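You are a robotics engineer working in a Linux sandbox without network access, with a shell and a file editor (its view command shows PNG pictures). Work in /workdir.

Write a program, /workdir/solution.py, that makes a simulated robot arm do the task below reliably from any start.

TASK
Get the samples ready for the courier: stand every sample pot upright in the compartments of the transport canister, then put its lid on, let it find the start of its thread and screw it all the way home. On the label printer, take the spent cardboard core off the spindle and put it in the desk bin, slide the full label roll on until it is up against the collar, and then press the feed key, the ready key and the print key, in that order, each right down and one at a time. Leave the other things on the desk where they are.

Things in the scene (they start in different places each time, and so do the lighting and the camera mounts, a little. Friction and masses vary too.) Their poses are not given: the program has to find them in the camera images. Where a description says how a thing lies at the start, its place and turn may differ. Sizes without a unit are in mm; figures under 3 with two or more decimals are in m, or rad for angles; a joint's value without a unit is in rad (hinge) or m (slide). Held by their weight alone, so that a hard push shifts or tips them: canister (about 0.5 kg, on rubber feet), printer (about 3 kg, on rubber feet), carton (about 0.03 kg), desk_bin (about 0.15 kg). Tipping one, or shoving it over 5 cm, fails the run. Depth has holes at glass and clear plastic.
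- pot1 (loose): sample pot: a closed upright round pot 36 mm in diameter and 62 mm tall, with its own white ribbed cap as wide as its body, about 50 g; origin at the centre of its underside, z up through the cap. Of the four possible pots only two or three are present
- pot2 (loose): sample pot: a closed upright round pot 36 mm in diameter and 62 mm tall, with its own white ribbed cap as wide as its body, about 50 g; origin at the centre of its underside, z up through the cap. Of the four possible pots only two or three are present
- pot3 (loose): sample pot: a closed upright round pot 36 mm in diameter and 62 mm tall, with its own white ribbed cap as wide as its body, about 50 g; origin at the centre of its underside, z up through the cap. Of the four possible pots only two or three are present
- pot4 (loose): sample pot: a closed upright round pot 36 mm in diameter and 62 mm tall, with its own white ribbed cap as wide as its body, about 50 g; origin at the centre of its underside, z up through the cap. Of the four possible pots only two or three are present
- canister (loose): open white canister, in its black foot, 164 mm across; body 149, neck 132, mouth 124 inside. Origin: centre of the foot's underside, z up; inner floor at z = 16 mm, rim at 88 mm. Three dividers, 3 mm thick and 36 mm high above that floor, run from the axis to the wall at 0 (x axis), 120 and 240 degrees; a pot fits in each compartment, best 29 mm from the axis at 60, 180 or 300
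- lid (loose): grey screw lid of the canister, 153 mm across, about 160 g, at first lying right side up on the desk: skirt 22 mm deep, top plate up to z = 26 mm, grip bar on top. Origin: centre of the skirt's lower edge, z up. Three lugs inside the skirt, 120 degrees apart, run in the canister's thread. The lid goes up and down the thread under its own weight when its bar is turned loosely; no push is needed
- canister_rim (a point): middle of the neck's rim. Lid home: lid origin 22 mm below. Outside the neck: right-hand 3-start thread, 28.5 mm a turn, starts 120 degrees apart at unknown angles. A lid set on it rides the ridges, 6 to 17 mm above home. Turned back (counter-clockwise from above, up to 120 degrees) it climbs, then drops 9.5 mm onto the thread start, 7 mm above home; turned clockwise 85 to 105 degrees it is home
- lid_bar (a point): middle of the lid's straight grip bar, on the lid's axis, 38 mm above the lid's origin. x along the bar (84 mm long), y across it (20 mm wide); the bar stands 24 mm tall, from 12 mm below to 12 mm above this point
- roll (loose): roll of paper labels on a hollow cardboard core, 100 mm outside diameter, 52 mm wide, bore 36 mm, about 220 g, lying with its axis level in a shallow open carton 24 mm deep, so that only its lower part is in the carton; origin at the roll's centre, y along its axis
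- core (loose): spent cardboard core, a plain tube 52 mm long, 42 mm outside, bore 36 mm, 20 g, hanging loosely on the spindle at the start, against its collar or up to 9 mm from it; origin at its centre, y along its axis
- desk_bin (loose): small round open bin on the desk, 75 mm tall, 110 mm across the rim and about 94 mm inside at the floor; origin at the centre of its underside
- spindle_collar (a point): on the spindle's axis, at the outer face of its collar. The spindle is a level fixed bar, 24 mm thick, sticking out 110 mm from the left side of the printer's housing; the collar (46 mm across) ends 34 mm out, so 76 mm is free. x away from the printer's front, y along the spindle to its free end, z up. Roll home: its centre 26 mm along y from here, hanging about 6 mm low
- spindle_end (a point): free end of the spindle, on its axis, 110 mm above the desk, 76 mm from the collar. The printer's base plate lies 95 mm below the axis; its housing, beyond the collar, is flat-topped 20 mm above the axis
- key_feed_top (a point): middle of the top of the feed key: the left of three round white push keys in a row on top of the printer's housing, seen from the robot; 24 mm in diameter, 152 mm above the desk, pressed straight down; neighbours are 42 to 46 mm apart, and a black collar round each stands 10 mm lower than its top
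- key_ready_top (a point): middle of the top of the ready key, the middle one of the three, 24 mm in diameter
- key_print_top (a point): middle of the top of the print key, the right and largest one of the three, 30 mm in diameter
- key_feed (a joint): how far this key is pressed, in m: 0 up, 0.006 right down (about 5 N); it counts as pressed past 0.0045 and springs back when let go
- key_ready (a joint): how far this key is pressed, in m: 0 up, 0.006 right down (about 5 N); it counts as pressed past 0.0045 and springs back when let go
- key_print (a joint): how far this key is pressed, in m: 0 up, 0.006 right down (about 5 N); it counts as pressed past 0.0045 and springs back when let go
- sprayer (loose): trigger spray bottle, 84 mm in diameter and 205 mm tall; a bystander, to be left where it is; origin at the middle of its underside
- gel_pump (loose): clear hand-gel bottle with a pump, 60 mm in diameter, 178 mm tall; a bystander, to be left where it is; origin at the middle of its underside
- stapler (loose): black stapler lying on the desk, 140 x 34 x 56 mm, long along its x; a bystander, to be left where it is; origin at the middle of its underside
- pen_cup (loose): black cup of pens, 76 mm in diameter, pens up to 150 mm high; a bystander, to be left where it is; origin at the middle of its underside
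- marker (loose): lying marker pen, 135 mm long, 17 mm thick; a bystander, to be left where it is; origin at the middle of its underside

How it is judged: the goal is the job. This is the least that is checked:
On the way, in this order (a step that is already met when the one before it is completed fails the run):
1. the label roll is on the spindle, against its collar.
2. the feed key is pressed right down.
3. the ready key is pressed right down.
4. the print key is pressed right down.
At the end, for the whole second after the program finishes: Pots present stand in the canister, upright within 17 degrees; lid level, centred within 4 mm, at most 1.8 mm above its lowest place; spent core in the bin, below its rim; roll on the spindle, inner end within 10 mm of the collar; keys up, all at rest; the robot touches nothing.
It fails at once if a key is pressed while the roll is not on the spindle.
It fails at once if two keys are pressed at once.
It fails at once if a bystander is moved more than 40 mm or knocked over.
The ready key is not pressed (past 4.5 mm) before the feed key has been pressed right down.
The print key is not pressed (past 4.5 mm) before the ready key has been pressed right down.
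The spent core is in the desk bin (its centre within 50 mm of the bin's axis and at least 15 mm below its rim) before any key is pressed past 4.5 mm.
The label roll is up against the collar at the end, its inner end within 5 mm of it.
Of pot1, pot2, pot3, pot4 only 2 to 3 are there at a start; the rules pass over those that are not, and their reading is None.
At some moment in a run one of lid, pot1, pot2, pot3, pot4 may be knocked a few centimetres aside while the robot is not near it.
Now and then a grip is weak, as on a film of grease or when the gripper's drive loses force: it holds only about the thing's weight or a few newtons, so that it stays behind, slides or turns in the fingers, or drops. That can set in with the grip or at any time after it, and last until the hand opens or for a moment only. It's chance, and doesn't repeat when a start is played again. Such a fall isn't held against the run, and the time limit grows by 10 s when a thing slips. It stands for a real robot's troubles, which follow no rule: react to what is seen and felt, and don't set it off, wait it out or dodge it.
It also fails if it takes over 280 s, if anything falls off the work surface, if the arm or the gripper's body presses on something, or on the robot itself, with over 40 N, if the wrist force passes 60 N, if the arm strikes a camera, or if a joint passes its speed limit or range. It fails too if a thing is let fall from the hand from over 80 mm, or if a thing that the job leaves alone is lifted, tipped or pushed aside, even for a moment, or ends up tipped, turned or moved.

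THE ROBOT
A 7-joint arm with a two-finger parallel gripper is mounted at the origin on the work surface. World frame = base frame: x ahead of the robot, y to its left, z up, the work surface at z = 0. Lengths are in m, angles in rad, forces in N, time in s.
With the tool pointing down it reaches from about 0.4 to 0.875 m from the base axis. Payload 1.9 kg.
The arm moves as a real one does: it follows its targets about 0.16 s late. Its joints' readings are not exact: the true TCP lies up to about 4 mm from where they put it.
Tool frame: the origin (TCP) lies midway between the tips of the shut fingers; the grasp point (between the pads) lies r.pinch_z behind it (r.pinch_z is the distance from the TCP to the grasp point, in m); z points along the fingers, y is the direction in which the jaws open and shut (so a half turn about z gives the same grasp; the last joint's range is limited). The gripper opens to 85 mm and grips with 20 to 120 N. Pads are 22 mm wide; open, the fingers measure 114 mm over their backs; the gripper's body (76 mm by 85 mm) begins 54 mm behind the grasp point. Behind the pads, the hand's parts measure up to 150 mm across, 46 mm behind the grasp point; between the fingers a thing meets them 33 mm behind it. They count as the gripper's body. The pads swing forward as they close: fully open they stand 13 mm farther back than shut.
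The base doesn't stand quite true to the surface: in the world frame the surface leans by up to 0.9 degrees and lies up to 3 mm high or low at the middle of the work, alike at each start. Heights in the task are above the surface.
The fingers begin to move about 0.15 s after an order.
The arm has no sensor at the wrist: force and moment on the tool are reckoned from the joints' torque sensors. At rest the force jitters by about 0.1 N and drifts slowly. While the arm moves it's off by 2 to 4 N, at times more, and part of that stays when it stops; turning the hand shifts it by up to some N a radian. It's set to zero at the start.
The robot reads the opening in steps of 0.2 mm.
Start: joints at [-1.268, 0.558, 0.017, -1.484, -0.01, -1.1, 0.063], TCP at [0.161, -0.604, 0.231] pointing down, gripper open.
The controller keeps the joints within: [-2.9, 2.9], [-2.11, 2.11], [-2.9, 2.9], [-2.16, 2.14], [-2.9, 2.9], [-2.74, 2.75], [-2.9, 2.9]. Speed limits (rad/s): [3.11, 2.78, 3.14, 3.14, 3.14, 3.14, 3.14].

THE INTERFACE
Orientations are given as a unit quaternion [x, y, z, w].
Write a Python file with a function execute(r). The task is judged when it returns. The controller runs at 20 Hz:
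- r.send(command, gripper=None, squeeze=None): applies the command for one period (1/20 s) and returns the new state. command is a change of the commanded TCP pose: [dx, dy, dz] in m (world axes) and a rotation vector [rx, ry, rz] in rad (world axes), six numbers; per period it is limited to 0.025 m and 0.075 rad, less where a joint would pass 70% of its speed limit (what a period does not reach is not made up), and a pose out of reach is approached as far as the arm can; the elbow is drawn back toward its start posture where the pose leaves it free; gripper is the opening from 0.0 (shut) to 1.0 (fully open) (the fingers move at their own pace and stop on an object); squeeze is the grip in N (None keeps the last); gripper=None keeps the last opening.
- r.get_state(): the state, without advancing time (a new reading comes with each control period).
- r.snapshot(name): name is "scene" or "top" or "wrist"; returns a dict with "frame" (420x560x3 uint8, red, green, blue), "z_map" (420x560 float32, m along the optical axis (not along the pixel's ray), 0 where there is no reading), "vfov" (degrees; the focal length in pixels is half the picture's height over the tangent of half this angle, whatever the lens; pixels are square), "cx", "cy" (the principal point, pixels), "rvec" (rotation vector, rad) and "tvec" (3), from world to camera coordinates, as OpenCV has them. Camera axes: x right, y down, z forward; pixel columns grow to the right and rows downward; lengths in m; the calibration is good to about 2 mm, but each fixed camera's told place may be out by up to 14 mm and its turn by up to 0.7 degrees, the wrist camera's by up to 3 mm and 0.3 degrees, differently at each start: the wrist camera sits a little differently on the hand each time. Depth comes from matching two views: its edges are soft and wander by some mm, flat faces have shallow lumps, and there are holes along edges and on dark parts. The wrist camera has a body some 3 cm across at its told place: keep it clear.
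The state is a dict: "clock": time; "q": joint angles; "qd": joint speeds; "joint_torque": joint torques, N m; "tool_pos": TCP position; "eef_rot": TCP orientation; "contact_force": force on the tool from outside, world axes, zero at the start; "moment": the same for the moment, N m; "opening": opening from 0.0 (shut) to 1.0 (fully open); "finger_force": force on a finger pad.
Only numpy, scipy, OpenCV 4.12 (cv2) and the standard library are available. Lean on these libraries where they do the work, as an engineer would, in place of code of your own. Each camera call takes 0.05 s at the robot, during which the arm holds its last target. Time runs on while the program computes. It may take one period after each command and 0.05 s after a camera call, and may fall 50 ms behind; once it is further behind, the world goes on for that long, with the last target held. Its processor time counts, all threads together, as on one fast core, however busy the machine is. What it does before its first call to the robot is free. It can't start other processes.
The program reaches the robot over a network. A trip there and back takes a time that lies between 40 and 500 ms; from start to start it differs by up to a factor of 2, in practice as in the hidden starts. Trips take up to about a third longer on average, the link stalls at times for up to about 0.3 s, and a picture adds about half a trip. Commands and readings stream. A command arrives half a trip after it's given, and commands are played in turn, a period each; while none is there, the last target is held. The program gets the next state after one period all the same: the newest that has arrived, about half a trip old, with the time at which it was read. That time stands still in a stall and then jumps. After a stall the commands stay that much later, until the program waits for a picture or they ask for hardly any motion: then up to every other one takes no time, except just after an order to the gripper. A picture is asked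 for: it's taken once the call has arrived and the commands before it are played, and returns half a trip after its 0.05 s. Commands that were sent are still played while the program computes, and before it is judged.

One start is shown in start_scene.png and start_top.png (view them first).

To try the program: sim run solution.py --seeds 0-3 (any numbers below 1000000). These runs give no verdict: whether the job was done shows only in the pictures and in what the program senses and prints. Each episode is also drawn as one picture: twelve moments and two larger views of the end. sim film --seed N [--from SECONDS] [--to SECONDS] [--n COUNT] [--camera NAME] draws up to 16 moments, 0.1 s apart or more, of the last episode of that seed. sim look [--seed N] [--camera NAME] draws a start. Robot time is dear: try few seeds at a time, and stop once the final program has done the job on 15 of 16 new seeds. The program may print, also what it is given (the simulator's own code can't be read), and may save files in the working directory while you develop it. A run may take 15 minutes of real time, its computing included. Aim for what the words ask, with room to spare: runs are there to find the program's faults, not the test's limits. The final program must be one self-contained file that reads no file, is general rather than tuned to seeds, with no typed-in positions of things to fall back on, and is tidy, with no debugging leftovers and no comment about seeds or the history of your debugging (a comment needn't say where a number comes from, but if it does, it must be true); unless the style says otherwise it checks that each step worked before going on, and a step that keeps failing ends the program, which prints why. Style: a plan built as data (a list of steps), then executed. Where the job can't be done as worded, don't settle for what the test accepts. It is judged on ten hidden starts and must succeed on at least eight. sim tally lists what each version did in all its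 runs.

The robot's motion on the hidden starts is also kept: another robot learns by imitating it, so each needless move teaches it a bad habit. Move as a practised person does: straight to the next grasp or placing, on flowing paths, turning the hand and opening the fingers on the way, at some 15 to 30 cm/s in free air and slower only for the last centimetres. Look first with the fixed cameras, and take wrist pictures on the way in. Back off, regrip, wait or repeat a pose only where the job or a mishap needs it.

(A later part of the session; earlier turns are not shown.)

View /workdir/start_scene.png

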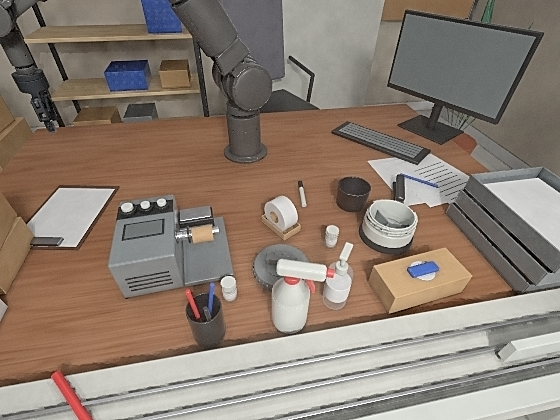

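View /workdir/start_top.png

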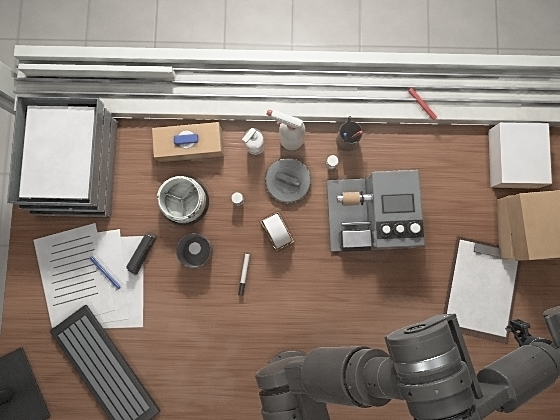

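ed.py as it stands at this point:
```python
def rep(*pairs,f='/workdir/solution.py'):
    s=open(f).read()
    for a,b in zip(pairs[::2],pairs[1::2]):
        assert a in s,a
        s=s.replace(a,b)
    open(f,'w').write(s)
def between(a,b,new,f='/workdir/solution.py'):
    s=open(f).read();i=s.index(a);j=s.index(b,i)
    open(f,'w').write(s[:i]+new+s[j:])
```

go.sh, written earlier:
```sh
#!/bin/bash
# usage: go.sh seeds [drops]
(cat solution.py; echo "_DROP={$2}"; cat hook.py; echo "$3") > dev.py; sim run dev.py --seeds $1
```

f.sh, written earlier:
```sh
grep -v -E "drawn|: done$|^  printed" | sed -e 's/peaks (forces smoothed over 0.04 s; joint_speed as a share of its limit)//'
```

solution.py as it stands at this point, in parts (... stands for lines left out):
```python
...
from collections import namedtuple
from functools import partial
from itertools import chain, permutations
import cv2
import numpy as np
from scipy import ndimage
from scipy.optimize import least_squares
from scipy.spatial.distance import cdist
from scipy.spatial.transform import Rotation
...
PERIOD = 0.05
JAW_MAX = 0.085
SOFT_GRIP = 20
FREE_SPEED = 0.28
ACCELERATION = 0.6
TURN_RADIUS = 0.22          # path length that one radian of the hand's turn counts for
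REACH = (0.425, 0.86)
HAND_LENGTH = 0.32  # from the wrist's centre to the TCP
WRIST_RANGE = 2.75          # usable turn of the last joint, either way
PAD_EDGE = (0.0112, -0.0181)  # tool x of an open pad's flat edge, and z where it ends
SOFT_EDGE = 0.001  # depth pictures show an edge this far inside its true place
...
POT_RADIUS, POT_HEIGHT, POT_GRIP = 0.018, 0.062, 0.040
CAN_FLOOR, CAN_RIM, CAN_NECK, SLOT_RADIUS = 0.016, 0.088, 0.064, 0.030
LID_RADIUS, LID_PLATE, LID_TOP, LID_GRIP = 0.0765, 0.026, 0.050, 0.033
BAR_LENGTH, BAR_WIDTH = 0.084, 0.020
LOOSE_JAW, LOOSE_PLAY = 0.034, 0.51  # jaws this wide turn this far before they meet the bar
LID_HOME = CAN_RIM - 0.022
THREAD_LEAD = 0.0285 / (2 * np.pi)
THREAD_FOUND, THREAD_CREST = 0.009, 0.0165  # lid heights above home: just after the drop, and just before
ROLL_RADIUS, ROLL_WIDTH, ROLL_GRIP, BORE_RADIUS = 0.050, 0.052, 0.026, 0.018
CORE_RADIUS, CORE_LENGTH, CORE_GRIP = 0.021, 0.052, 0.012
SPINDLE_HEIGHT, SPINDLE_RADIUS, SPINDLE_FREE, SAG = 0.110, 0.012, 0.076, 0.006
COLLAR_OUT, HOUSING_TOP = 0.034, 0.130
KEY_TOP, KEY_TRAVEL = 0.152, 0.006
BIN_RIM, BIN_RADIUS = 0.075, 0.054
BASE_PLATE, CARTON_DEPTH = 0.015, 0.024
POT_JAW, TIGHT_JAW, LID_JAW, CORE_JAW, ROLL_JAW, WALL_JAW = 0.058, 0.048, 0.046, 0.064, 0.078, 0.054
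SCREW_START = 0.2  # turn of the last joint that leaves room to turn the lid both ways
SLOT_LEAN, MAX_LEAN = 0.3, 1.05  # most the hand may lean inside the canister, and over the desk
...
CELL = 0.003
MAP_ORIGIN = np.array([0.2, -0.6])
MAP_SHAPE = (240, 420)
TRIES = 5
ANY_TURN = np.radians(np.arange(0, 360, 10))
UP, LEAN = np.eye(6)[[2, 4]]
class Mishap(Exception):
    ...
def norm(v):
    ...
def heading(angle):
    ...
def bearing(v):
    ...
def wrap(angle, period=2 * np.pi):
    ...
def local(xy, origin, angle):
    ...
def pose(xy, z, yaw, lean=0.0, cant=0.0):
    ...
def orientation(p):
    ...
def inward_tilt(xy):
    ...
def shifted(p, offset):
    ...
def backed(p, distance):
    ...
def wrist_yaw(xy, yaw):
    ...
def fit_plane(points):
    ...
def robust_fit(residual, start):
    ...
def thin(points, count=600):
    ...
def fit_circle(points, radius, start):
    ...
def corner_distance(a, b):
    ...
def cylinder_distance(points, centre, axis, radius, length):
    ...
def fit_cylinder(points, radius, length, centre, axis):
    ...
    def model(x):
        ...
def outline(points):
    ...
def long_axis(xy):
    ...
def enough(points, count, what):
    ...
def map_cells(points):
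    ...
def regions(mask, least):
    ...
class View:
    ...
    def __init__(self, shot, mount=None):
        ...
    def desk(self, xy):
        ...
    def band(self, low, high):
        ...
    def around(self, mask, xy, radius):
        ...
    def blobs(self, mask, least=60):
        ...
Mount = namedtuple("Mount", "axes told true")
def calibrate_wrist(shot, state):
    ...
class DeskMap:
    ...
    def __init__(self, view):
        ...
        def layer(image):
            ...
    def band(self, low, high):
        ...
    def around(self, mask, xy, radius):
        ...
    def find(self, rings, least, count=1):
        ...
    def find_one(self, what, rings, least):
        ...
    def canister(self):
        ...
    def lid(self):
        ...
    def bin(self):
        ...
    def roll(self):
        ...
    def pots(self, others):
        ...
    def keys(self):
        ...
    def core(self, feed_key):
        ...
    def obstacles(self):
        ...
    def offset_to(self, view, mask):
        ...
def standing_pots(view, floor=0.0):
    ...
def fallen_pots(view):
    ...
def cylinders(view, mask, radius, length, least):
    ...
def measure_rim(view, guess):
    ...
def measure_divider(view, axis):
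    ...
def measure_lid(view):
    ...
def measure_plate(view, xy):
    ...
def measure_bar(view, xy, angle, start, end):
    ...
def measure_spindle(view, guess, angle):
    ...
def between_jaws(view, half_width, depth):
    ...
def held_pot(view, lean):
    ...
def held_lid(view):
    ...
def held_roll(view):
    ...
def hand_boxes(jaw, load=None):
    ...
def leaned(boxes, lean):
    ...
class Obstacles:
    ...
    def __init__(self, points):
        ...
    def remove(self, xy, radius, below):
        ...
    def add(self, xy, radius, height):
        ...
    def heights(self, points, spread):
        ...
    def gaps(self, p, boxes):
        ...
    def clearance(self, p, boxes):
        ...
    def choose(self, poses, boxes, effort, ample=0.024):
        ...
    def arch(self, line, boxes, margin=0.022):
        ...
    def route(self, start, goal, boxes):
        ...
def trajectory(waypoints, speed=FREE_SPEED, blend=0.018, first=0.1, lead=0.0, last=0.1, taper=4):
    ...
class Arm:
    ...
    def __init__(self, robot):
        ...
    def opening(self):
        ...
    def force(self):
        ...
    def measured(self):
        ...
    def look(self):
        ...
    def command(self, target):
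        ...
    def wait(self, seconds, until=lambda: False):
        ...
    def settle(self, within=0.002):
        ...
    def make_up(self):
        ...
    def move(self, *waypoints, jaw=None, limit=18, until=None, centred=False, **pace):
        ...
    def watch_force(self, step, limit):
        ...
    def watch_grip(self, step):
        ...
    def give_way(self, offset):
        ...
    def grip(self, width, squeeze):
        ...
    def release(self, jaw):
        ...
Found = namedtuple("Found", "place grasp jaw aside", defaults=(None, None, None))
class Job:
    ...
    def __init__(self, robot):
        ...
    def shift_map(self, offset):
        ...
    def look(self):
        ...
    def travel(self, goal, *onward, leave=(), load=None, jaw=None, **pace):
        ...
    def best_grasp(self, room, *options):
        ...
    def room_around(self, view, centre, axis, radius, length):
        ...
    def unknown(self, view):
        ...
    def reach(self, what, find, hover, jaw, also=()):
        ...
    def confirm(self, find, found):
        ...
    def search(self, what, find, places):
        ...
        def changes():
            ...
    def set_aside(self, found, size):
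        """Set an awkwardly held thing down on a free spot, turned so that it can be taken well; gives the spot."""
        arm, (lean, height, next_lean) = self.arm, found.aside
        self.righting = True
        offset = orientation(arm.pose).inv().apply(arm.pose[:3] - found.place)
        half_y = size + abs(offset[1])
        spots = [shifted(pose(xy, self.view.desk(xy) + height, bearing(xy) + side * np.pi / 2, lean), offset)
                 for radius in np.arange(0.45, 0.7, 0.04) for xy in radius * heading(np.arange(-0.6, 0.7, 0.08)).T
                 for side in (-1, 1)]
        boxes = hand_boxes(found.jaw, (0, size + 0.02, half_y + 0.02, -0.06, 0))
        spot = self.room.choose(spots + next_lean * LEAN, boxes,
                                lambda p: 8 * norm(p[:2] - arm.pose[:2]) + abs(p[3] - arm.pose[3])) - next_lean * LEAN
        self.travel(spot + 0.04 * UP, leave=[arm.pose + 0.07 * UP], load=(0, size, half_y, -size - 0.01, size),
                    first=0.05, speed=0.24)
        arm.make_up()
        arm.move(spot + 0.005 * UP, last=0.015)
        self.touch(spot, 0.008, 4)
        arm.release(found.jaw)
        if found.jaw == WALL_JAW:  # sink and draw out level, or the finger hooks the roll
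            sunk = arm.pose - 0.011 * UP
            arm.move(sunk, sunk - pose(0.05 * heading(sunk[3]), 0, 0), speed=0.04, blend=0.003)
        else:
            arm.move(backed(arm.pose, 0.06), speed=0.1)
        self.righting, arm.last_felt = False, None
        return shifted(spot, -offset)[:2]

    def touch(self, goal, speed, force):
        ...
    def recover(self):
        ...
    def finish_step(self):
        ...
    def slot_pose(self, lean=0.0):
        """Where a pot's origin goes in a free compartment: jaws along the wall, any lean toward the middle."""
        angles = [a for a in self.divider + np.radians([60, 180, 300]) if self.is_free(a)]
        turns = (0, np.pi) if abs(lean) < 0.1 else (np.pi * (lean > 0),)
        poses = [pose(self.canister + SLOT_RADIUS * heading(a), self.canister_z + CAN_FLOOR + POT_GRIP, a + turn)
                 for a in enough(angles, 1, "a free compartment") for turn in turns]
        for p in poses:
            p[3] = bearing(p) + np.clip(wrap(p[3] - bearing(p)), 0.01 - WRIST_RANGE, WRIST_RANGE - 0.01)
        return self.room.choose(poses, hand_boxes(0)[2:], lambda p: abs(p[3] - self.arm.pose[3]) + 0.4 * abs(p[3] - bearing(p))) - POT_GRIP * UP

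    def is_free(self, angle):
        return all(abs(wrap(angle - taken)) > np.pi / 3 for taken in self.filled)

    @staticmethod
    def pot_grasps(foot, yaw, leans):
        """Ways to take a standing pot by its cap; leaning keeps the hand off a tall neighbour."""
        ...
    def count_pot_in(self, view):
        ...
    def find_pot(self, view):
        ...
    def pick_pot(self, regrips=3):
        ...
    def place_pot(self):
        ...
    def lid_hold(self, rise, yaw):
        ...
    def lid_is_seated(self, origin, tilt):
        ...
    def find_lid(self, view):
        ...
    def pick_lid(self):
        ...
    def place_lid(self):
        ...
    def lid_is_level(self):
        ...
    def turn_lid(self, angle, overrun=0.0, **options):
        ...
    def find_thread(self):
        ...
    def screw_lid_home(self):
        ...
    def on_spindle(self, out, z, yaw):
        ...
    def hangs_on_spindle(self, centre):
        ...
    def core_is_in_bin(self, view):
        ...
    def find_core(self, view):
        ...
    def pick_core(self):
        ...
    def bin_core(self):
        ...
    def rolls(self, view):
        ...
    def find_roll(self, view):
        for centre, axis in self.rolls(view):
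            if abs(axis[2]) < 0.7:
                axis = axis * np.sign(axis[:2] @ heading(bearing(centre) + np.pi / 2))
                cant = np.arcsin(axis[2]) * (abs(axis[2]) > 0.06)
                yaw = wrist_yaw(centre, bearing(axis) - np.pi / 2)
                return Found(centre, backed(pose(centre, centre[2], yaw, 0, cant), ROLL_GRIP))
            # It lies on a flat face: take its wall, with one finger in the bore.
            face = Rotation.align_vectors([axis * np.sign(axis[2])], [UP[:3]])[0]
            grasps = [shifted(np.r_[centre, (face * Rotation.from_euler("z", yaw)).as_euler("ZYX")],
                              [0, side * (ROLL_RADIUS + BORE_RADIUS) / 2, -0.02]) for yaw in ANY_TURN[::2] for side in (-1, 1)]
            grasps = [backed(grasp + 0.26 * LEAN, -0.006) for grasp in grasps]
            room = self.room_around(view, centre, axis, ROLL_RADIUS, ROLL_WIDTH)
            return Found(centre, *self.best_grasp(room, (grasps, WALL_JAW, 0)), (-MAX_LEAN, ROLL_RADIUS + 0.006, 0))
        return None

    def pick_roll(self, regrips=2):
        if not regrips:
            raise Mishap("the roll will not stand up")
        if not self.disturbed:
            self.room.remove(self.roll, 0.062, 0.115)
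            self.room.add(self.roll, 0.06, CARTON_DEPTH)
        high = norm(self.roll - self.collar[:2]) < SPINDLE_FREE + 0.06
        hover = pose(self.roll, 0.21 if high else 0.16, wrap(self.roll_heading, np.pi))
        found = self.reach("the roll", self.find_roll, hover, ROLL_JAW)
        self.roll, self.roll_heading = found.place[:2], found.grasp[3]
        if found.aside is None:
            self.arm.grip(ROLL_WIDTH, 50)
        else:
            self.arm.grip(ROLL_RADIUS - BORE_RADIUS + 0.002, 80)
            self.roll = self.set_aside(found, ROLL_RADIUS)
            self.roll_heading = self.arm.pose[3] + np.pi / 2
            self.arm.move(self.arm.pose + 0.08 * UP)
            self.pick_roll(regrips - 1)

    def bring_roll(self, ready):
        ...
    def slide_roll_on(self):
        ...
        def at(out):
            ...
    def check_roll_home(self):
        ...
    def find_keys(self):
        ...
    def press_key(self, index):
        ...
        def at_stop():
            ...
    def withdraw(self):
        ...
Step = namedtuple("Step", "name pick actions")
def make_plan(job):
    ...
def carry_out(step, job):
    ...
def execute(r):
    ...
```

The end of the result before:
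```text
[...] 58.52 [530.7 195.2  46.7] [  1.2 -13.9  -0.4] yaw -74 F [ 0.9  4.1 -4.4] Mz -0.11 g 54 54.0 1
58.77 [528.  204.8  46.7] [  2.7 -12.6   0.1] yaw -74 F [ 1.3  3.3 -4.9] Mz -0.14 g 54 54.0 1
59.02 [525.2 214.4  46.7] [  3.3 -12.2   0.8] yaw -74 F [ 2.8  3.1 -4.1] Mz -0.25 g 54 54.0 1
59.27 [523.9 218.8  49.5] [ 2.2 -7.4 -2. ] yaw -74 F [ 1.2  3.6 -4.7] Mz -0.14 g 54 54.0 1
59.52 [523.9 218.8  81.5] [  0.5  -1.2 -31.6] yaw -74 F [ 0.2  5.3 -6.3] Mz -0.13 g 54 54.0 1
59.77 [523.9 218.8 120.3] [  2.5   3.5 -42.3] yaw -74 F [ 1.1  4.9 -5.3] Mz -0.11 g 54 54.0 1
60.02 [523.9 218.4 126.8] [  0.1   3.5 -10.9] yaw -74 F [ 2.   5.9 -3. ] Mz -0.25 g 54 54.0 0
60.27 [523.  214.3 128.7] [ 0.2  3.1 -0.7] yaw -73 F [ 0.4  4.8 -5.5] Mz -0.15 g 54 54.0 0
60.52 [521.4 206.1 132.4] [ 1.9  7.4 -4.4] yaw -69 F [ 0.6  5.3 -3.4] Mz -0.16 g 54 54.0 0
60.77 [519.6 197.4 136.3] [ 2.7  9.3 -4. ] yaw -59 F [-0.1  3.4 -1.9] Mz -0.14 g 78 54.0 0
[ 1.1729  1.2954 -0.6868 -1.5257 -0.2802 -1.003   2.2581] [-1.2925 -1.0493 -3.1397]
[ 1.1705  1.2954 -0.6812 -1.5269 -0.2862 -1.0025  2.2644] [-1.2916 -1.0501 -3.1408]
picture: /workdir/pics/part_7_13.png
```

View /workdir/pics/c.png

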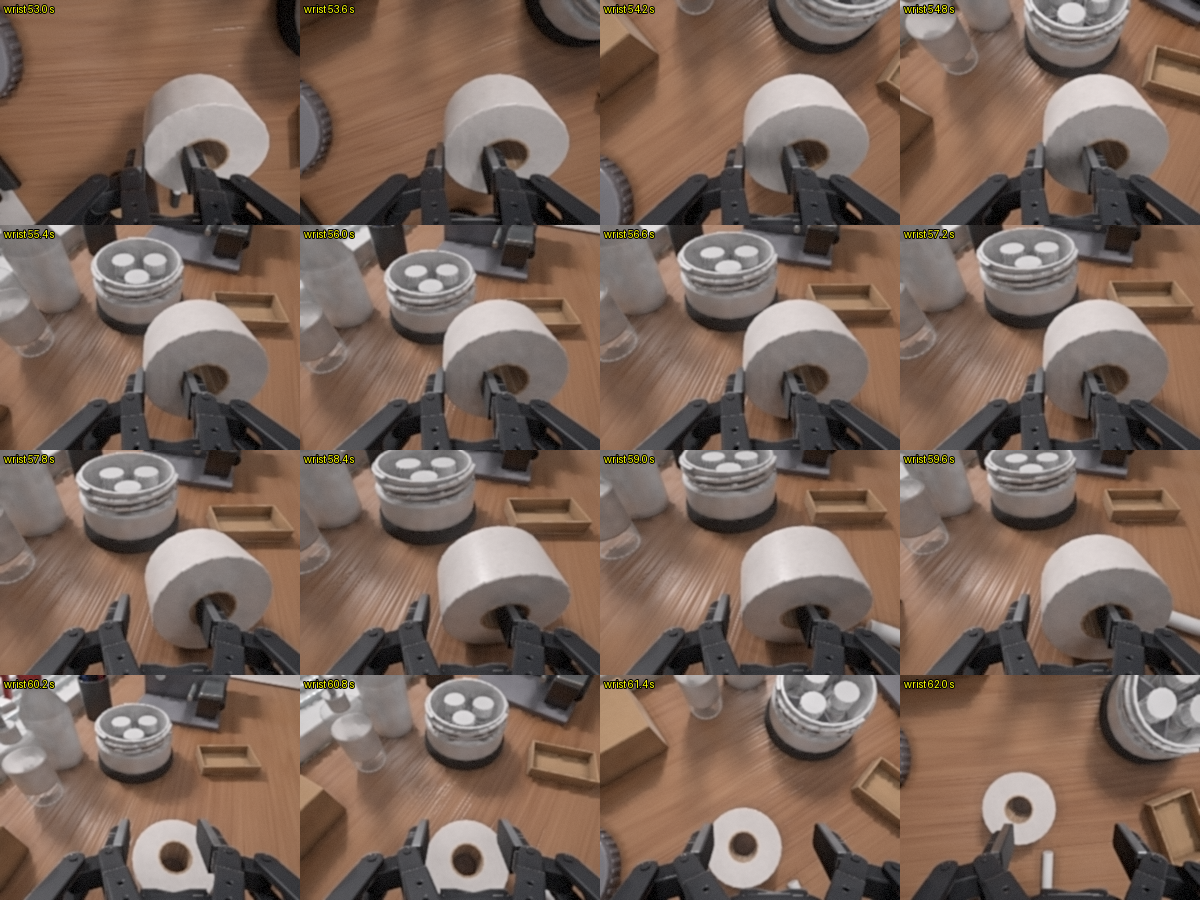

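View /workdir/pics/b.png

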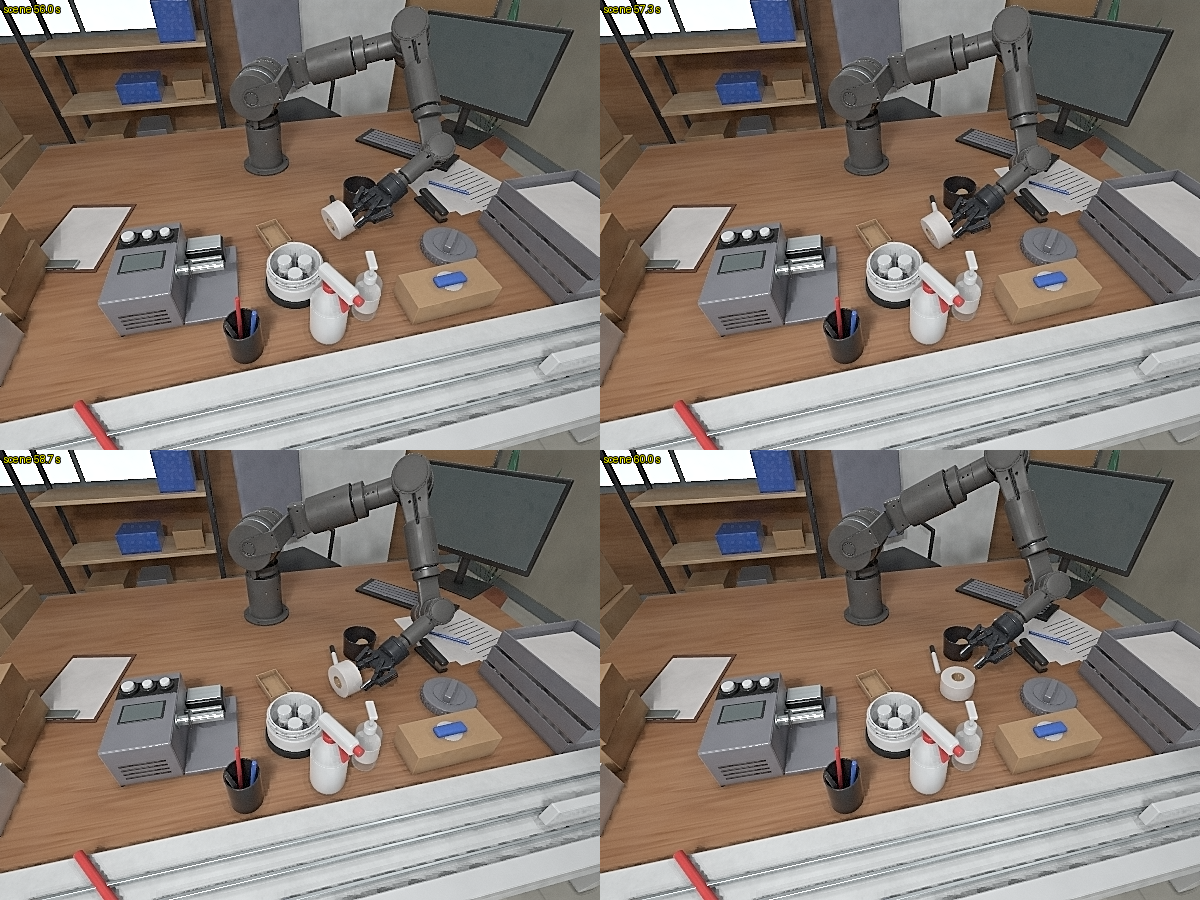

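```bash
cd /workdir; python3 - <<'E'
from ed import *
between("        if found.jaw == WALL_JAW:","        self.righting, arm",'''        # From a steep lean draw out level, or a finger hooks the thing.
        out = arm.pose - pose(0.04 * heading(spot[3]), 0, 0) if lean < -MAX_LEAN else backed(arm.pose, 0.03)
        arm.move(out, out + 0.07 * UP, speed=0.08, blend=0.005)
''')
rep("(-MAX_LEAN, ROLL_RADIUS + 0.006, 0)","(lean - np.pi / 2, ROLL_RADIUS + 0.002, 0)","grasp + 0.26 * LEAN, -0.006","grasp + lean * LEAN, -0.009",
"            face = Rotation.align_vectors([axis * np.sign(axis[2])], [UP[:3]])[0]","            face, lean = Rotation.align_vectors([axis * np.sign(axis[2])], [UP[:3]])[0], 0.26",
"            self.arm.move(self.arm.pose + 0.08 * UP)\n","")
between("        turns = (0, np.pi) if","    def is_free",'''        middle = bearing(self.canister)

        def turning_left(yaw, free, count):
            """Least turning of the wrist for the other pots and then the lid."""
            if not count or not free:
                return abs(yaw - middle - SCREW_START)
            return min(abs(then - yaw) + turning_left(then, [b for b in free if b != a], count - 1)
                       for a in free for then in wrist_yaw(self.canister, np.array([a, a + np.pi])))

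        def effort(p):
            others = [a for a in angles if abs(wrap(a - bearing(p[:2] - self.canister))) > 1]
            return abs(p[3] - self.arm.pose[3]) + turning_left(p[3], others, len(self.pots) - 1) + 0.1 * abs(p[3] - self.arm.pose[3])

        poses = [pose(self.canister + SLOT_RADIUS * heading(a), self.canister_z + CAN_FLOOR + POT_GRIP, a + turn)
                 for a in enough(angles, 1, "a free compartment")
                 for turn in ((0, np.pi) if abs(lean) < 0.1 else (np.pi * (lean > 0),))]
        for p in poses:
            p[3] = bearing(p) + np.clip(wrap(p[3] - bearing(p)), 0.01 - WRIST_RANGE, WRIST_RANGE - 0.01)
        return self.room.choose(poses, hand_boxes(0)[2:], effort) - POT_GRIP * UP

''')
rep("return abs(p[3] - self.arm.pose[3]) + turning_left(p[3], others, len(self.pots) - 1) + 0.1 * abs(p[3] - self.arm.pose[3])","return 1.2 * abs(p[3] - self.arm.pose[3]) + turning_left(p[3], others, len(self.pots) - 1)")
E
./go.sh 13,5 "" "_ONLY=['pot','core','roll'];TRIES=2
$(cat part.txt flat.txt)"  | ./f.sh; sed -n '/^class Job/,$p' solution.py | head -420
```

```text
seed 13: ran (73.89 s, 0.62 s of it while the program computed)
  : {'wrist_N': 30.17, 'joint_speed': 0.68}
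     44.0 s  slide the roll onto the spindle: test: tipped over
          gap -0.0003
    The job is done.
    rec 6410
seed 5: stopped at 50.01 s: the arm or the gripper's body pressed on something with over 40 N (gripper body on canister_c3) (50.01 s, 0.54 s of it while the program computed)
  : {'wrist_N': 40.56, 'joint_speed': 0.32}
     37.0 s  slide the roll onto the spindle: test: tipped over
    rec 4387
2 run
class Job:
    """What is known of the desk, and the actions that work on it."""

    def __init__(self, robot):
        view = self.view = View(robot.snapshot("top"))
        self.robot, self.map, self.arm = robot, DeskMap(view), Arm(robot)
        self.parked = self.arm.pose
        self.canister, self.divider = self.map.canister()
        self.lid, self.bar = self.map.lid()
        self.roll, self.roll_heading = self.map.roll()
        self.bin = self.map.bin()
        self.keys = self.map.keys()
        self.core = self.map.core(self.keys[0])
        self.spindle = bearing(self.keys[0] - self.keys[2])
        self.collar = np.r_[self.core - 0.03 * heading(self.spindle), SPINDLE_HEIGHT]
        pots = enough(self.map.pots([(self.canister, 0.085), (self.roll, 0.05), (self.lid, 0.075)]), 2, "the pots")
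        self.pots = sorted(pots, key=lambda xy: norm(xy - self.parked[:2]))
        self.room = Obstacles(self.map.obstacles())
        self.from_map = [self.canister, self.lid, self.roll, self.bin, self.keys, self.core, self.collar, *self.pots]
        self.map_offset = np.zeros(2)
        self.shift_map(-view.plane[:2] * view.eye[2])
        self.realign = True
        self.disturbed = self.righting = False
        self.dropped_at = None
        self.filled = []
        self.canister_z = self.lid_rise = self.key_rest = 0.0
        self.key_depth = KEY_TRAVEL

    # ---- shared moves

    def shift_map(self, offset):
        for place in (*self.from_map, self.room.points):
            place[..., :2] += offset - self.map_offset
        self.map_offset = offset

    def look(self):
        """A wrist picture; the first one in a part of the desk also lines the map up."""
        view = self.view = self.arm.look()
        if self.realign:
            self.shift_map(self.map.offset_to(view, view.smooth & (view.in_tool[..., 2] > 0.05)))
            self.realign = False
        return view

    def travel(self, goal, *onward, leave=(), load=None, jaw=None, **pace):
        """In one motion: out through `leave`, over the obstacles to the goal, and on."""
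        arm = self.arm
        boxes = hand_boxes(max(arm.opening, jaw or 0), load)
        arm.move(*leave, *self.room.route([arm.pose, *leave][-1], goal, boxes), *onward, jaw=jaw, **pace)

    def best_grasp(self, room, *options):
        """The handiest grasp, and its opening, from the first (grasps, opening, least clearance) option with room."""
        for grasps, jaw, least in options:
            boxes = hand_boxes(jaw)
            grasp = room.choose(grasps, boxes, lambda p: abs(p[3] - self.arm.pose[3]) + 8 * norm(p[4:]), 0.016)
            if grasp is not None and room.clearance(grasp, boxes) > least:
                return grasp, jaw
        raise Mishap("there is no room for the hand")

    def room_around(self, view, centre, axis, radius, length):
        """The obstacles round a cylinder that is to be taken: what the wrist sees, and the map's tall things."""
        seen = view.points[::3, ::3][(view.free & (view.height > 0.012))[::3, ::3]]
        seen = seen[cylinder_distance(seen, centre, axis, radius, length) > 0.005]
        return Obstacles(np.vstack([thin(seen, 2500), self.room.points[self.room.points[:, 2] > 0.11]]))

    def unknown(self, view):
        """Pixels that stand above everything on the map."""
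        return view.valid & (view.height > self.room.heights(view.points, 3) + 0.008)

    def reach(self, what, find, hover, jaw, also=()):
        """Come over a thing, measure it and go down round it. `also`: where else it may have got to."""
        arm, found = self.arm, None
        if self.dropped_at is None or norm(self.dropped_at - hover[:2]) < 0.04:
            self.travel(hover, jaw=jaw)
            found = find(self.look())
            if found and self.disturbed and norm(found.place[:2] - hover[:2]) > 0.015:
                found = self.confirm(find, found)
        found = found or self.search(what, find, [*also, hover[:2]])
        self.dropped_at = None
        if found.grasp is None:
            return found
        if not REACH[0] - 0.12 < norm(found.grasp[:2]) < REACH[1]:
            raise Mishap(f"{what} is out of reach")
        change, tight = found.grasp - arm.pose, found.jaw not in (None, jaw)
        pace = dict(speed=0.15, blend=0.01, last=0.03, limit=12)
        if tight or norm(found.grasp[4:]) > 0.1:
            self.travel(backed(found.grasp, 0.06) if abs(found.grasp[5]) > 0.1 else found.grasp + 0.05 * UP,
                        jaw=found.jaw or jaw)
            arm.make_up()
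            arm.move(found.grasp, **dict(pace, speed=0.05))
        elif norm(change[:2]) > 0.025 or norm(change[3:]) > 0.4 or arm.jaw != jaw:
            self.travel(found.grasp + 0.065 * UP, found.grasp, jaw=jaw, **pace)
        else:
            arm.move(found.grasp + 0.05 * UP, found.grasp, **pace)
        return found

    def confirm(self, find, found):
        """Look again from close above, until the thing is seen to lie still."""
        for _ in range(4):
            if found is None or found.grasp is None:
                return found
            self.travel(pose(found.place, found.grasp[2] + 0.11, found.grasp[3]))
            before, found = found, find(self.look())
            if found and norm(found.place - before.place) < 0.004:
                return found
        return None

    def search(self, what, find, places):
        """Look for a lost thing where it fell, at its usual places, then wherever the top camera sees a change."""
        def changes():
            self.travel(self.parked)
            self.arm.settle(0.01)
            plan = DeskMap(View(self.robot.snapshot("top")))
            xy = plan.xy + self.map_offset
            new = plan.seen & plan.band(self.room.heights(xy, 5) + 0.015, 0.18) & (norm(xy) > 0.3) & (norm(xy) < 0.9)
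            new &= ndimage.maximum_filter(plan.height, 21) < 0.26
            parts = regions(ndimage.binary_closing(new, iterations=3), 25)
            yield from (xy[part].mean(axis=0) for part in sorted(parts, key=np.sum, reverse=True)[:4])

        usual = []
        for xy in ([] if self.dropped_at is None else [self.dropped_at]) + list(places):
            if all(norm(xy - other) > 0.07 for other in usual):
                usual.append(xy)
        for xy in chain(usual, changes()):
            xy = xy * np.clip(norm(xy), REACH[0], REACH[1] - 0.06) / norm(xy)
            yaw = bearing(xy) + np.clip(self.arm.pose[3] - bearing(xy), -2, 2)
            self.travel(pose(xy, 0.23, yaw), jaw=JAW_MAX)
            self.arm.release(JAW_MAX)
            found = self.confirm(find, find(self.look()))
            if found:
                return found
        raise Mishap(f"cannot find {what}")

    def set_aside(self, found, size):
        """Set an awkwardly held thing down on a free spot, turned so that it can be taken well; gives the spot."""
        arm, (lean, height, next_lean) = self.arm, found.aside
        self.righting = True
        offset = orientation(arm.pose).inv().apply(arm.pose[:3] - found.place)
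        half_y = size + abs(offset[1])
        spots = [shifted(pose(xy, self.view.desk(xy) + height, bearing(xy) + side * np.pi / 2, lean), offset)
                 for radius in np.arange(0.45, 0.7, 0.04) for xy in radius * heading(np.arange(-0.6, 0.7, 0.08)).T
                 for side in (-1, 1)]
        boxes = hand_boxes(found.jaw, (0, size + 0.02, half_y + 0.02, -0.06, 0))
        spot = self.room.choose(spots + next_lean * LEAN, boxes,
                                lambda p: 8 * norm(p[:2] - arm.pose[:2]) + abs(p[3] - arm.pose[3])) - next_lean * LEAN
        self.travel(spot + 0.04 * UP, leave=[arm.pose + 0.07 * UP], load=(0, size, half_y, -size - 0.01, size),
                    first=0.05, speed=0.24)
        arm.make_up()
        arm.move(spot + 0.005 * UP, last=0.015)
        self.touch(spot, 0.008, 4)
        arm.release(found.jaw)
        # From a steep lean draw out level, or a finger hooks the thing.
        out = arm.pose - pose(0.04 * heading(spot[3]), 0, 0) if lean < -MAX_LEAN else backed(arm.pose, 0.03)
        arm.move(out, out + 0.07 * UP, speed=0.08, blend=0.005)
        self.righting, arm.last_felt = False, None
        return shifted(spot, -offset)[:2]

    def touch(self, goal, speed, force):
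        """Creep toward a pose until something resists with this force; True if it did."""
        arm = self.arm
        direction, rest = (goal - arm.pose)[:3] / norm((goal - arm.pose)[:3]), arm.rest.copy()
        return arm.move(goal, speed=speed, limit=30, until=lambda: (rest - arm.force) @ direction > force)

    def recover(self):
        """After a mishap: keep a thing that is still held the right way up, else free the hand."""
        arm = self.arm
        self.disturbed = True
        if not arm.settle(0.005):
            arm.pose = arm.measured
        if arm.held and arm.state["finger_force"] > 0.5 and abs(arm.opening - arm.held) < 0.005:
            if not self.righting:
                return
            self.touch(pose(arm.pose, 0.01, *arm.pose[3:]), 0.015, 5)
        if arm.last_felt is not None:
            self.dropped_at = arm.last_felt[:2]
        arm.held = arm.last_felt = None
        self.righting = False
        if arm.opening > 0.015 and arm.jaw == 0:
            arm.release(min(arm.opening + 0.012, JAW_MAX))
        if norm(arm.pose[4:]) > 0.1:
            arm.move(backed(arm.pose, 0.06), speed=0.1)

    def finish_step(self):
        self.disturbed, self.dropped_at, self.arm.last_felt = False, None, None

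    # ---- pots

    def slot_pose(self, lean=0.0):
        """Where a pot's origin goes in a free compartment: jaws along the wall, any lean toward the middle."""
        angles = [a for a in self.divider + np.radians([60, 180, 300]) if self.is_free(a)]
        middle = bearing(self.canister)

        def turning_left(yaw, free, count):
            """Least turning of the wrist for the other pots and then the lid."""
            if not count or not free:
                return abs(yaw - middle - SCREW_START)
            return min(abs(then - yaw) + turning_left(then, [b for b in free if b != a], count - 1)
                       for a in free for then in wrist_yaw(self.canister, np.array([a, a + np.pi])))

        def effort(p):
            others = [a for a in angles if abs(wrap(a - bearing(p[:2] - self.canister))) > 1]
            return 1.2 * abs(p[3] - self.arm.pose[3]) + turning_left(p[3], others, len(self.pots) - 1)

        poses = [pose(self.canister + SLOT_RADIUS * heading(a), self.canister_z + CAN_FLOOR + POT_GRIP, a + turn)
                 for a in enough(angles, 1, "a free compartment")
                 for turn in ((0, np.pi) if abs(lean) < 0.1 else (np.pi * (lean > 0),))]
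        for p in poses:
            p[3] = bearing(p) + np.clip(wrap(p[3] - bearing(p)), 0.01 - WRIST_RANGE, WRIST_RANGE - 0.01)
        return self.room.choose(poses, hand_boxes(0)[2:], effort) - POT_GRIP * UP

    def is_free(self, angle):
        return all(abs(wrap(angle - taken)) > np.pi / 3 for taken in self.filled)

    @staticmethod
    def pot_grasps(foot, yaw, leans):
        """Ways to take a standing pot by its cap; leaning keeps the hand off a tall neighbour."""
        return [pose(foot[:2] - 0.012 * np.sin(lean) * heading(yaw + turn), foot[2] + POT_GRIP, yaw + turn, lean)
                for turn in ANY_TURN for lean in leans]

    def count_pot_in(self, view):
        """True, and noted, if one more pot stands in the canister."""
        inside = [xy - self.canister for xy in standing_pots(view, CAN_FLOOR) if norm(xy - self.canister) < 0.058]
        slots = [bearing(d) - wrap(bearing(d) - self.divider - np.pi / 3, 2 * np.pi / 3) for d in inside]
        new = [a for a in slots if self.is_free(a)]
        if new:
            self.filled.append(new[0])
            self.pots.pop(0)
        return bool(new)

    def find_pot(self, view):
        if self.disturbed and self.count_pot_in(view):
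            return Found(self.canister)
        standing = [np.r_[xy, view.desk(xy) + floor + POT_HEIGHT / 2] for floor in (0, BASE_PLATE)
                    for xy in standing_pots(view, floor) if norm(xy - self.canister) > 0.08
                    and all(norm(xy - other) > 0.015 for other in self.pots[1:])]
        standing.sort(key=lambda centre: norm(centre[:2] - self.pots[0]))
        if standing:
            centre = standing[0]
            room = self.room_around(view, centre, UP[:3], POT_RADIUS, POT_HEIGHT)
            grasps = partial(self.pot_grasps, centre - POT_HEIGHT / 2 * UP[:3], self.arm.pose[3])
            grasp, jaw = self.best_grasp(room, (grasps([0]), POT_JAW, 0.009),
                                         (grasps(np.linspace(-SLOT_LEAN, SLOT_LEAN, 5)), TIGHT_JAW, 0.005),
                                         (grasps([-0.7, -0.5, 0.5, 0.7]), TIGHT_JAW, 0))
            return Found(centre, grasp, jaw, (grasp[4], POT_HEIGHT / 2, 0) if abs(grasp[4]) > SLOT_LEAN else None)
        for centre, axis in fallen_pots(view):
            tilt, cap = np.arccos(axis[2]), centre + 0.012 * axis
            leaning = [backed(pose(cap, cap[2], bearing(side * axis), side * lean), -0.009)
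                       for side in (1, -1) for lean in np.arange(max(tilt - MAX_LEAN, 0) + 0.01, MAX_LEAN, 0.15)]
            plain = [backed(pose(at, at[2], bearing(side * axis), 0, cant), -0.007)
                     for at in centre + np.outer([0, -0.018, 0.018], axis) for side in (1, -1) for cant in (0, -0.25, 0.25)]
            grasp, jaw = self.best_grasp(self.room_around(view, centre, axis, POT_RADIUS, POT_HEIGHT),
                                         (leaning, POT_JAW, 0.008), (leaning, TIGHT_JAW, 0.004),
                                         (plain, TIGHT_JAW, 0.001), (plain + leaning, TIGHT_JAW - 0.006, -0.004))
            upright = grasp[4] - tilt * np.sign(heading(grasp[3]) @ axis[:2])
            if grasp[5] == 0 and abs(upright) <= MAX_LEAN:
                return Found(centre, grasp, jaw, (upright, POT_HEIGHT / 2, 0))
            return Found(centre, grasp, jaw, (upright - np.sign(upright) * np.pi / 2, POT_RADIUS, -0.6 * np.sign(upright)))
        return None

    def pick_pot(self, regrips=3):
        if not regrips:
            raise Mishap("the pot will not stand up")
        arm, xy = self.arm, self.pots[0]
        self.room.remove(xy, 0.028, 0.08)
        yaws = np.array([arm.pose[3], self.slot_pose()[3]])
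        low = self.room.choose(self.pot_grasps(np.r_[xy, 0], 0, [0, -SLOT_LEAN, SLOT_LEAN]), hand_boxes(TIGHT_JAW),
                               lambda p: np.sum(np.abs(p[3] - yaws) ** 1.3) + 50 * abs(p[4]))
        hover = low + (0.115 if self.realign else 0.085) * UP
        found = self.reach("the pot", self.find_pot, hover, POT_JAW, also=[self.canister] * self.disturbed)
        if found.grasp is None:
            return
        self.pots[0] = found.place[:2]
        arm.grip(2 * POT_RADIUS, 25 if found.aside is None else 50)
        if found.aside is not None:
            self.pots[0] = self.set_aside(found, 0.04)
            self.pick_pot(regrips - 1)

    def place_pot(self):
        arm = self.arm
        if not arm.held:
            return
        lean = arm.gripped_at[4]
        self.travel(self.slot_pose(lean) + (CAN_RIM - CAN_FLOOR + POT_GRIP + 0.024) * UP + lean * LEAN,
                    leave=[arm.pose + 0.07 * UP], load=(0, POT_RADIUS, POT_RADIUS, -POT_GRIP, 0), first=0.05)
        self.realign = not self.filled and not self.disturbed
        view = self.look()
        self.canister = measure_rim(view, self.canister)
        self.canister_z = view.desk(self.canister)
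        if not self.filled:
            self.divider = measure_divider(view, self.canister)
        slot, (origin, lean) = self.slot_pose(lean), held_pot(view, lean)
        stand = shifted(pose(slot, slot[2] + 0.002, slot[3], lean), -origin)
        arm.move(stand + 0.07 * UP, stand, blend=0.008, speed=0.13, last=0.025, limit=10)
        arm.settle(0.005)
        arm.release(0.046)
        arm.move(stand + 0.06 * UP, pose(stand, 0.14, stand[3]), blend=0.008)
        if not self.count_pot_in(self.look()):
            raise Mishap("the pot does not stand in its compartment")

    # ---- lid

    def lid_hold(self, rise, yaw):
        return pose(self.canister, self.canister_z + LID_HOME + rise + LID_GRIP, yaw)

    def lid_is_seated(self, origin, tilt):
        return (norm(origin[:2] - self.canister) < 0.02 and tilt < 0.04
                and -0.004 < origin[2] - self.canister_z - LID_HOME < THREAD_CREST + 0.0025)

    def find_lid(self, view):
        lid = measure_lid(view)
        if lid is None:
            return None
        origin, frame, angle = lid
        grasps = []
        for turn in (0, np.pi):
            yaw, lean, cant = (Rotation.from_matrix(frame) * Rotation.from_euler("z", angle + turn)).as_euler("ZYX")
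            tilt = (lean, cant) if np.hypot(lean, cant) > 0.04 else (0, 0)
            grasps.append(backed(pose(origin, origin[2], yaw, *tilt), LID_GRIP))
        if not self.lid_is_seated(origin, np.arccos(frame[2, 2])):
            room = self.room_around(view, origin + frame[:, 2] * LID_TOP / 2, frame[:, 2], LID_RADIUS, LID_TOP)
            return Found(origin, *self.best_grasp(room, (grasps, LID_JAW, 0)))
        best = bearing(origin) + (1.2 if origin[2] - self.canister_z - LID_HOME < THREAD_FOUND else -1.0)
        return Found(origin, self.room.choose(grasps, hand_boxes(LID_JAW)[2:], lambda p: abs(p[3] - best)))

    def pick_lid(self):
        arm = self.arm
        self.room.remove(self.lid, LID_RADIUS + 0.008, 0.056)
        yaws = np.array([arm.pose[3], bearing(self.canister) + SCREW_START])
        low = self.room.choose([pose(self.lid, LID_GRIP, self.bar + turn) for turn in (0, np.pi)], hand_boxes(LID_JAW),
                               lambda p: np.sum(np.abs(p[3] - yaws)))
        on_canister = norm(self.lid - self.canister) < 0.15
        found = self.reach("the lid", self.find_lid, low + (0.17 if on_canister else 0.1) * UP, LID_JAW)
        self.lid, self.bar = found.place[:2], found.grasp[3]
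        if self.lid_is_seated(found.place, norm(found.grasp[4:])):
            self.canister, arm.jaw = self.lid, LOOSE_JAW
        else:
            arm.grip(BAR_WIDTH, 35)

    def place_lid(self):
        arm = self.arm
        if not arm.held:
            return
        yaw = bearing(self.canister) + SCREW_START
        carry = dict(load=(0, 0.07, 0.07, -LID_GRIP, 0), first=0.05, last=0.05)
        leave = [arm.pose + (0.04 + 0.07 * np.sin(norm(arm.pose[4:]))) * UP]
        if self.disturbed and norm(self.lid - self.canister) < 0.165:
            self.travel(shifted(self.lid_hold(0.075, yaw), [-0.08, 0, 0]), leave=leave, **carry)
            self.canister, leave = measure_rim(self.look(), self.canister), []
        self.travel(self.lid_hold(THREAD_CREST + 0.028, yaw), leave=leave, **carry)
        self.lid = self.canister
        origin, lean = held_lid(self.look())
        seat = shifted(pose(self.canister, self.canister_z + LID_HOME + THREAD_CREST, yaw, lean), -origin)
        arm.move(seat + 0.018 * UP, seat, speed=0.06, blend=0.004, last=0.01, limit=10)
        arm.settle(0.003)
        arm.release(LOOSE_JAW)
        self.bar = yaw

    def lid_is_level(self):
        """Measure the lid on the neck. It tilts a little while only some of its lugs have dropped."""
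        rise, tilt = measure_plate(self.look(), self.canister)
        if tilt > 0.11 or rise > THREAD_CREST + 0.0025:
            raise Mishap("the lid sits askew on the neck")
        self.lid_rise = rise if tilt < 0.03 else min(rise + 0.05 * tilt, THREAD_CREST)
        return tilt < 0.03

    def turn_lid(self, angle, overrun=0.0, **options):
        """Turn the lid with loose jaws, the hand keeping a little ahead of it along the thread."""
        arm, sense = self.arm, np.sign(angle)
        meet = self.bar + sense * LOOSE_PLAY
        stop, end = np.clip([meet + angle, meet + angle + sense * overrun],
                            bearing(self.canister) - WRIST_RANGE, bearing(self.canister) + WRIST_RANGE)
        rise = self.lid_rise + (stop - meet) * THREAD_LEAD + sense * 0.0015
        arm.move(self.lid_hold(self.lid_rise + 0.001, meet - sense * 0.2), self.lid_hold(rise, stop),
                 self.lid_hold(rise, end), speed=0.25, blend=0.004, centred=True, limit=35, **options)
        self.bar = arm.pose[3] - sense * LOOSE_PLAY

    def find_thread(self):
        """Turn the lid back until it drops onto the start of its thread."""
        if self.lid_is_level() and self.lid_rise < THREAD_FOUND:
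            return
        for _ in range(2):
            self.turn_lid(max(THREAD_CREST - self.lid_rise, 0) / THREAD_LEAD + 0.25)
            if self.lid_is_level() and self.lid_rise < THREAD_FOUND + 0.002:
                return
        raise Mishap("the lid did not drop into its thread")

    def screw_lid_home(self):
        arm = self.arm
        home = self.bar - LOOSE_PLAY - self.lid_rise / THREAD_LEAD
        self.turn_lid(-max(self.lid_rise, 0.001) / THREAD_LEAD, overrun=0.35, last=0.03, taper=1.5,
                      until=lambda: arm.measured[3] < home and arm.state["finger_force"] > 6)
        eased = pose(arm.pose, arm.pose[2] + 0.002, arm.measured[3] + 0.1)
        arm.jaw = LID_JAW
        arm.move(eased, eased + 0.045 * UP, blend=0.006)
        if not self.lid_is_level() or self.lid_rise > 0.001:
            raise Mishap(f"the lid is still {self.lid_rise * 1000:.1f} mm above home")
        self.room.add(self.canister, LID_RADIUS, LID_HOME + LID_PLATE)
        self.room.add(self.canister, BAR_LENGTH / 2, LID_HOME + LID_TOP)

    # ---- core

    def on_spindle(self, out, z, yaw):
        return pose(self.collar[:2] + out * heading(self.spindle), self.collar[2] + z, yaw)

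    def hangs_on_spindle(self, centre):
        out, across = local(centre, self.collar, self.spindle)
        return 0 < out < SPINDLE_FREE + 0.01 and np.hypot(across, centre[2] + SAG - self.collar[2]) < 0.012

    def core_is_in_bin(self, view):
        return len(view.around(view.band(0.025, 0.06) & view.brown, self.bin, 0.043)) > 150

    def find_core(self, view):
        if self.disturbed and self.core_is_in_bin(view):
            return Found(self.bin)
        if not self.disturbed:
            self.collar, self.spindle = measure_spindle(view, self.collar, self.spindle)
        card = view.brown & view.valid & (view.in_tool[..., 2] > 0.006)
        out, across = local(view.points[card & view.band(0.112, 0.13)], self.collar, self.spindle)
        out = out[(np.abs(across) < 0.015) & (out > -0.003) & (out < 0.11)]
        if len(out) > 300:
            grasp = self.on_spindle(np.percentile(out, [3, 97]).mean(), -SAG - CORE_GRIP, self.spindle - np.pi)
```

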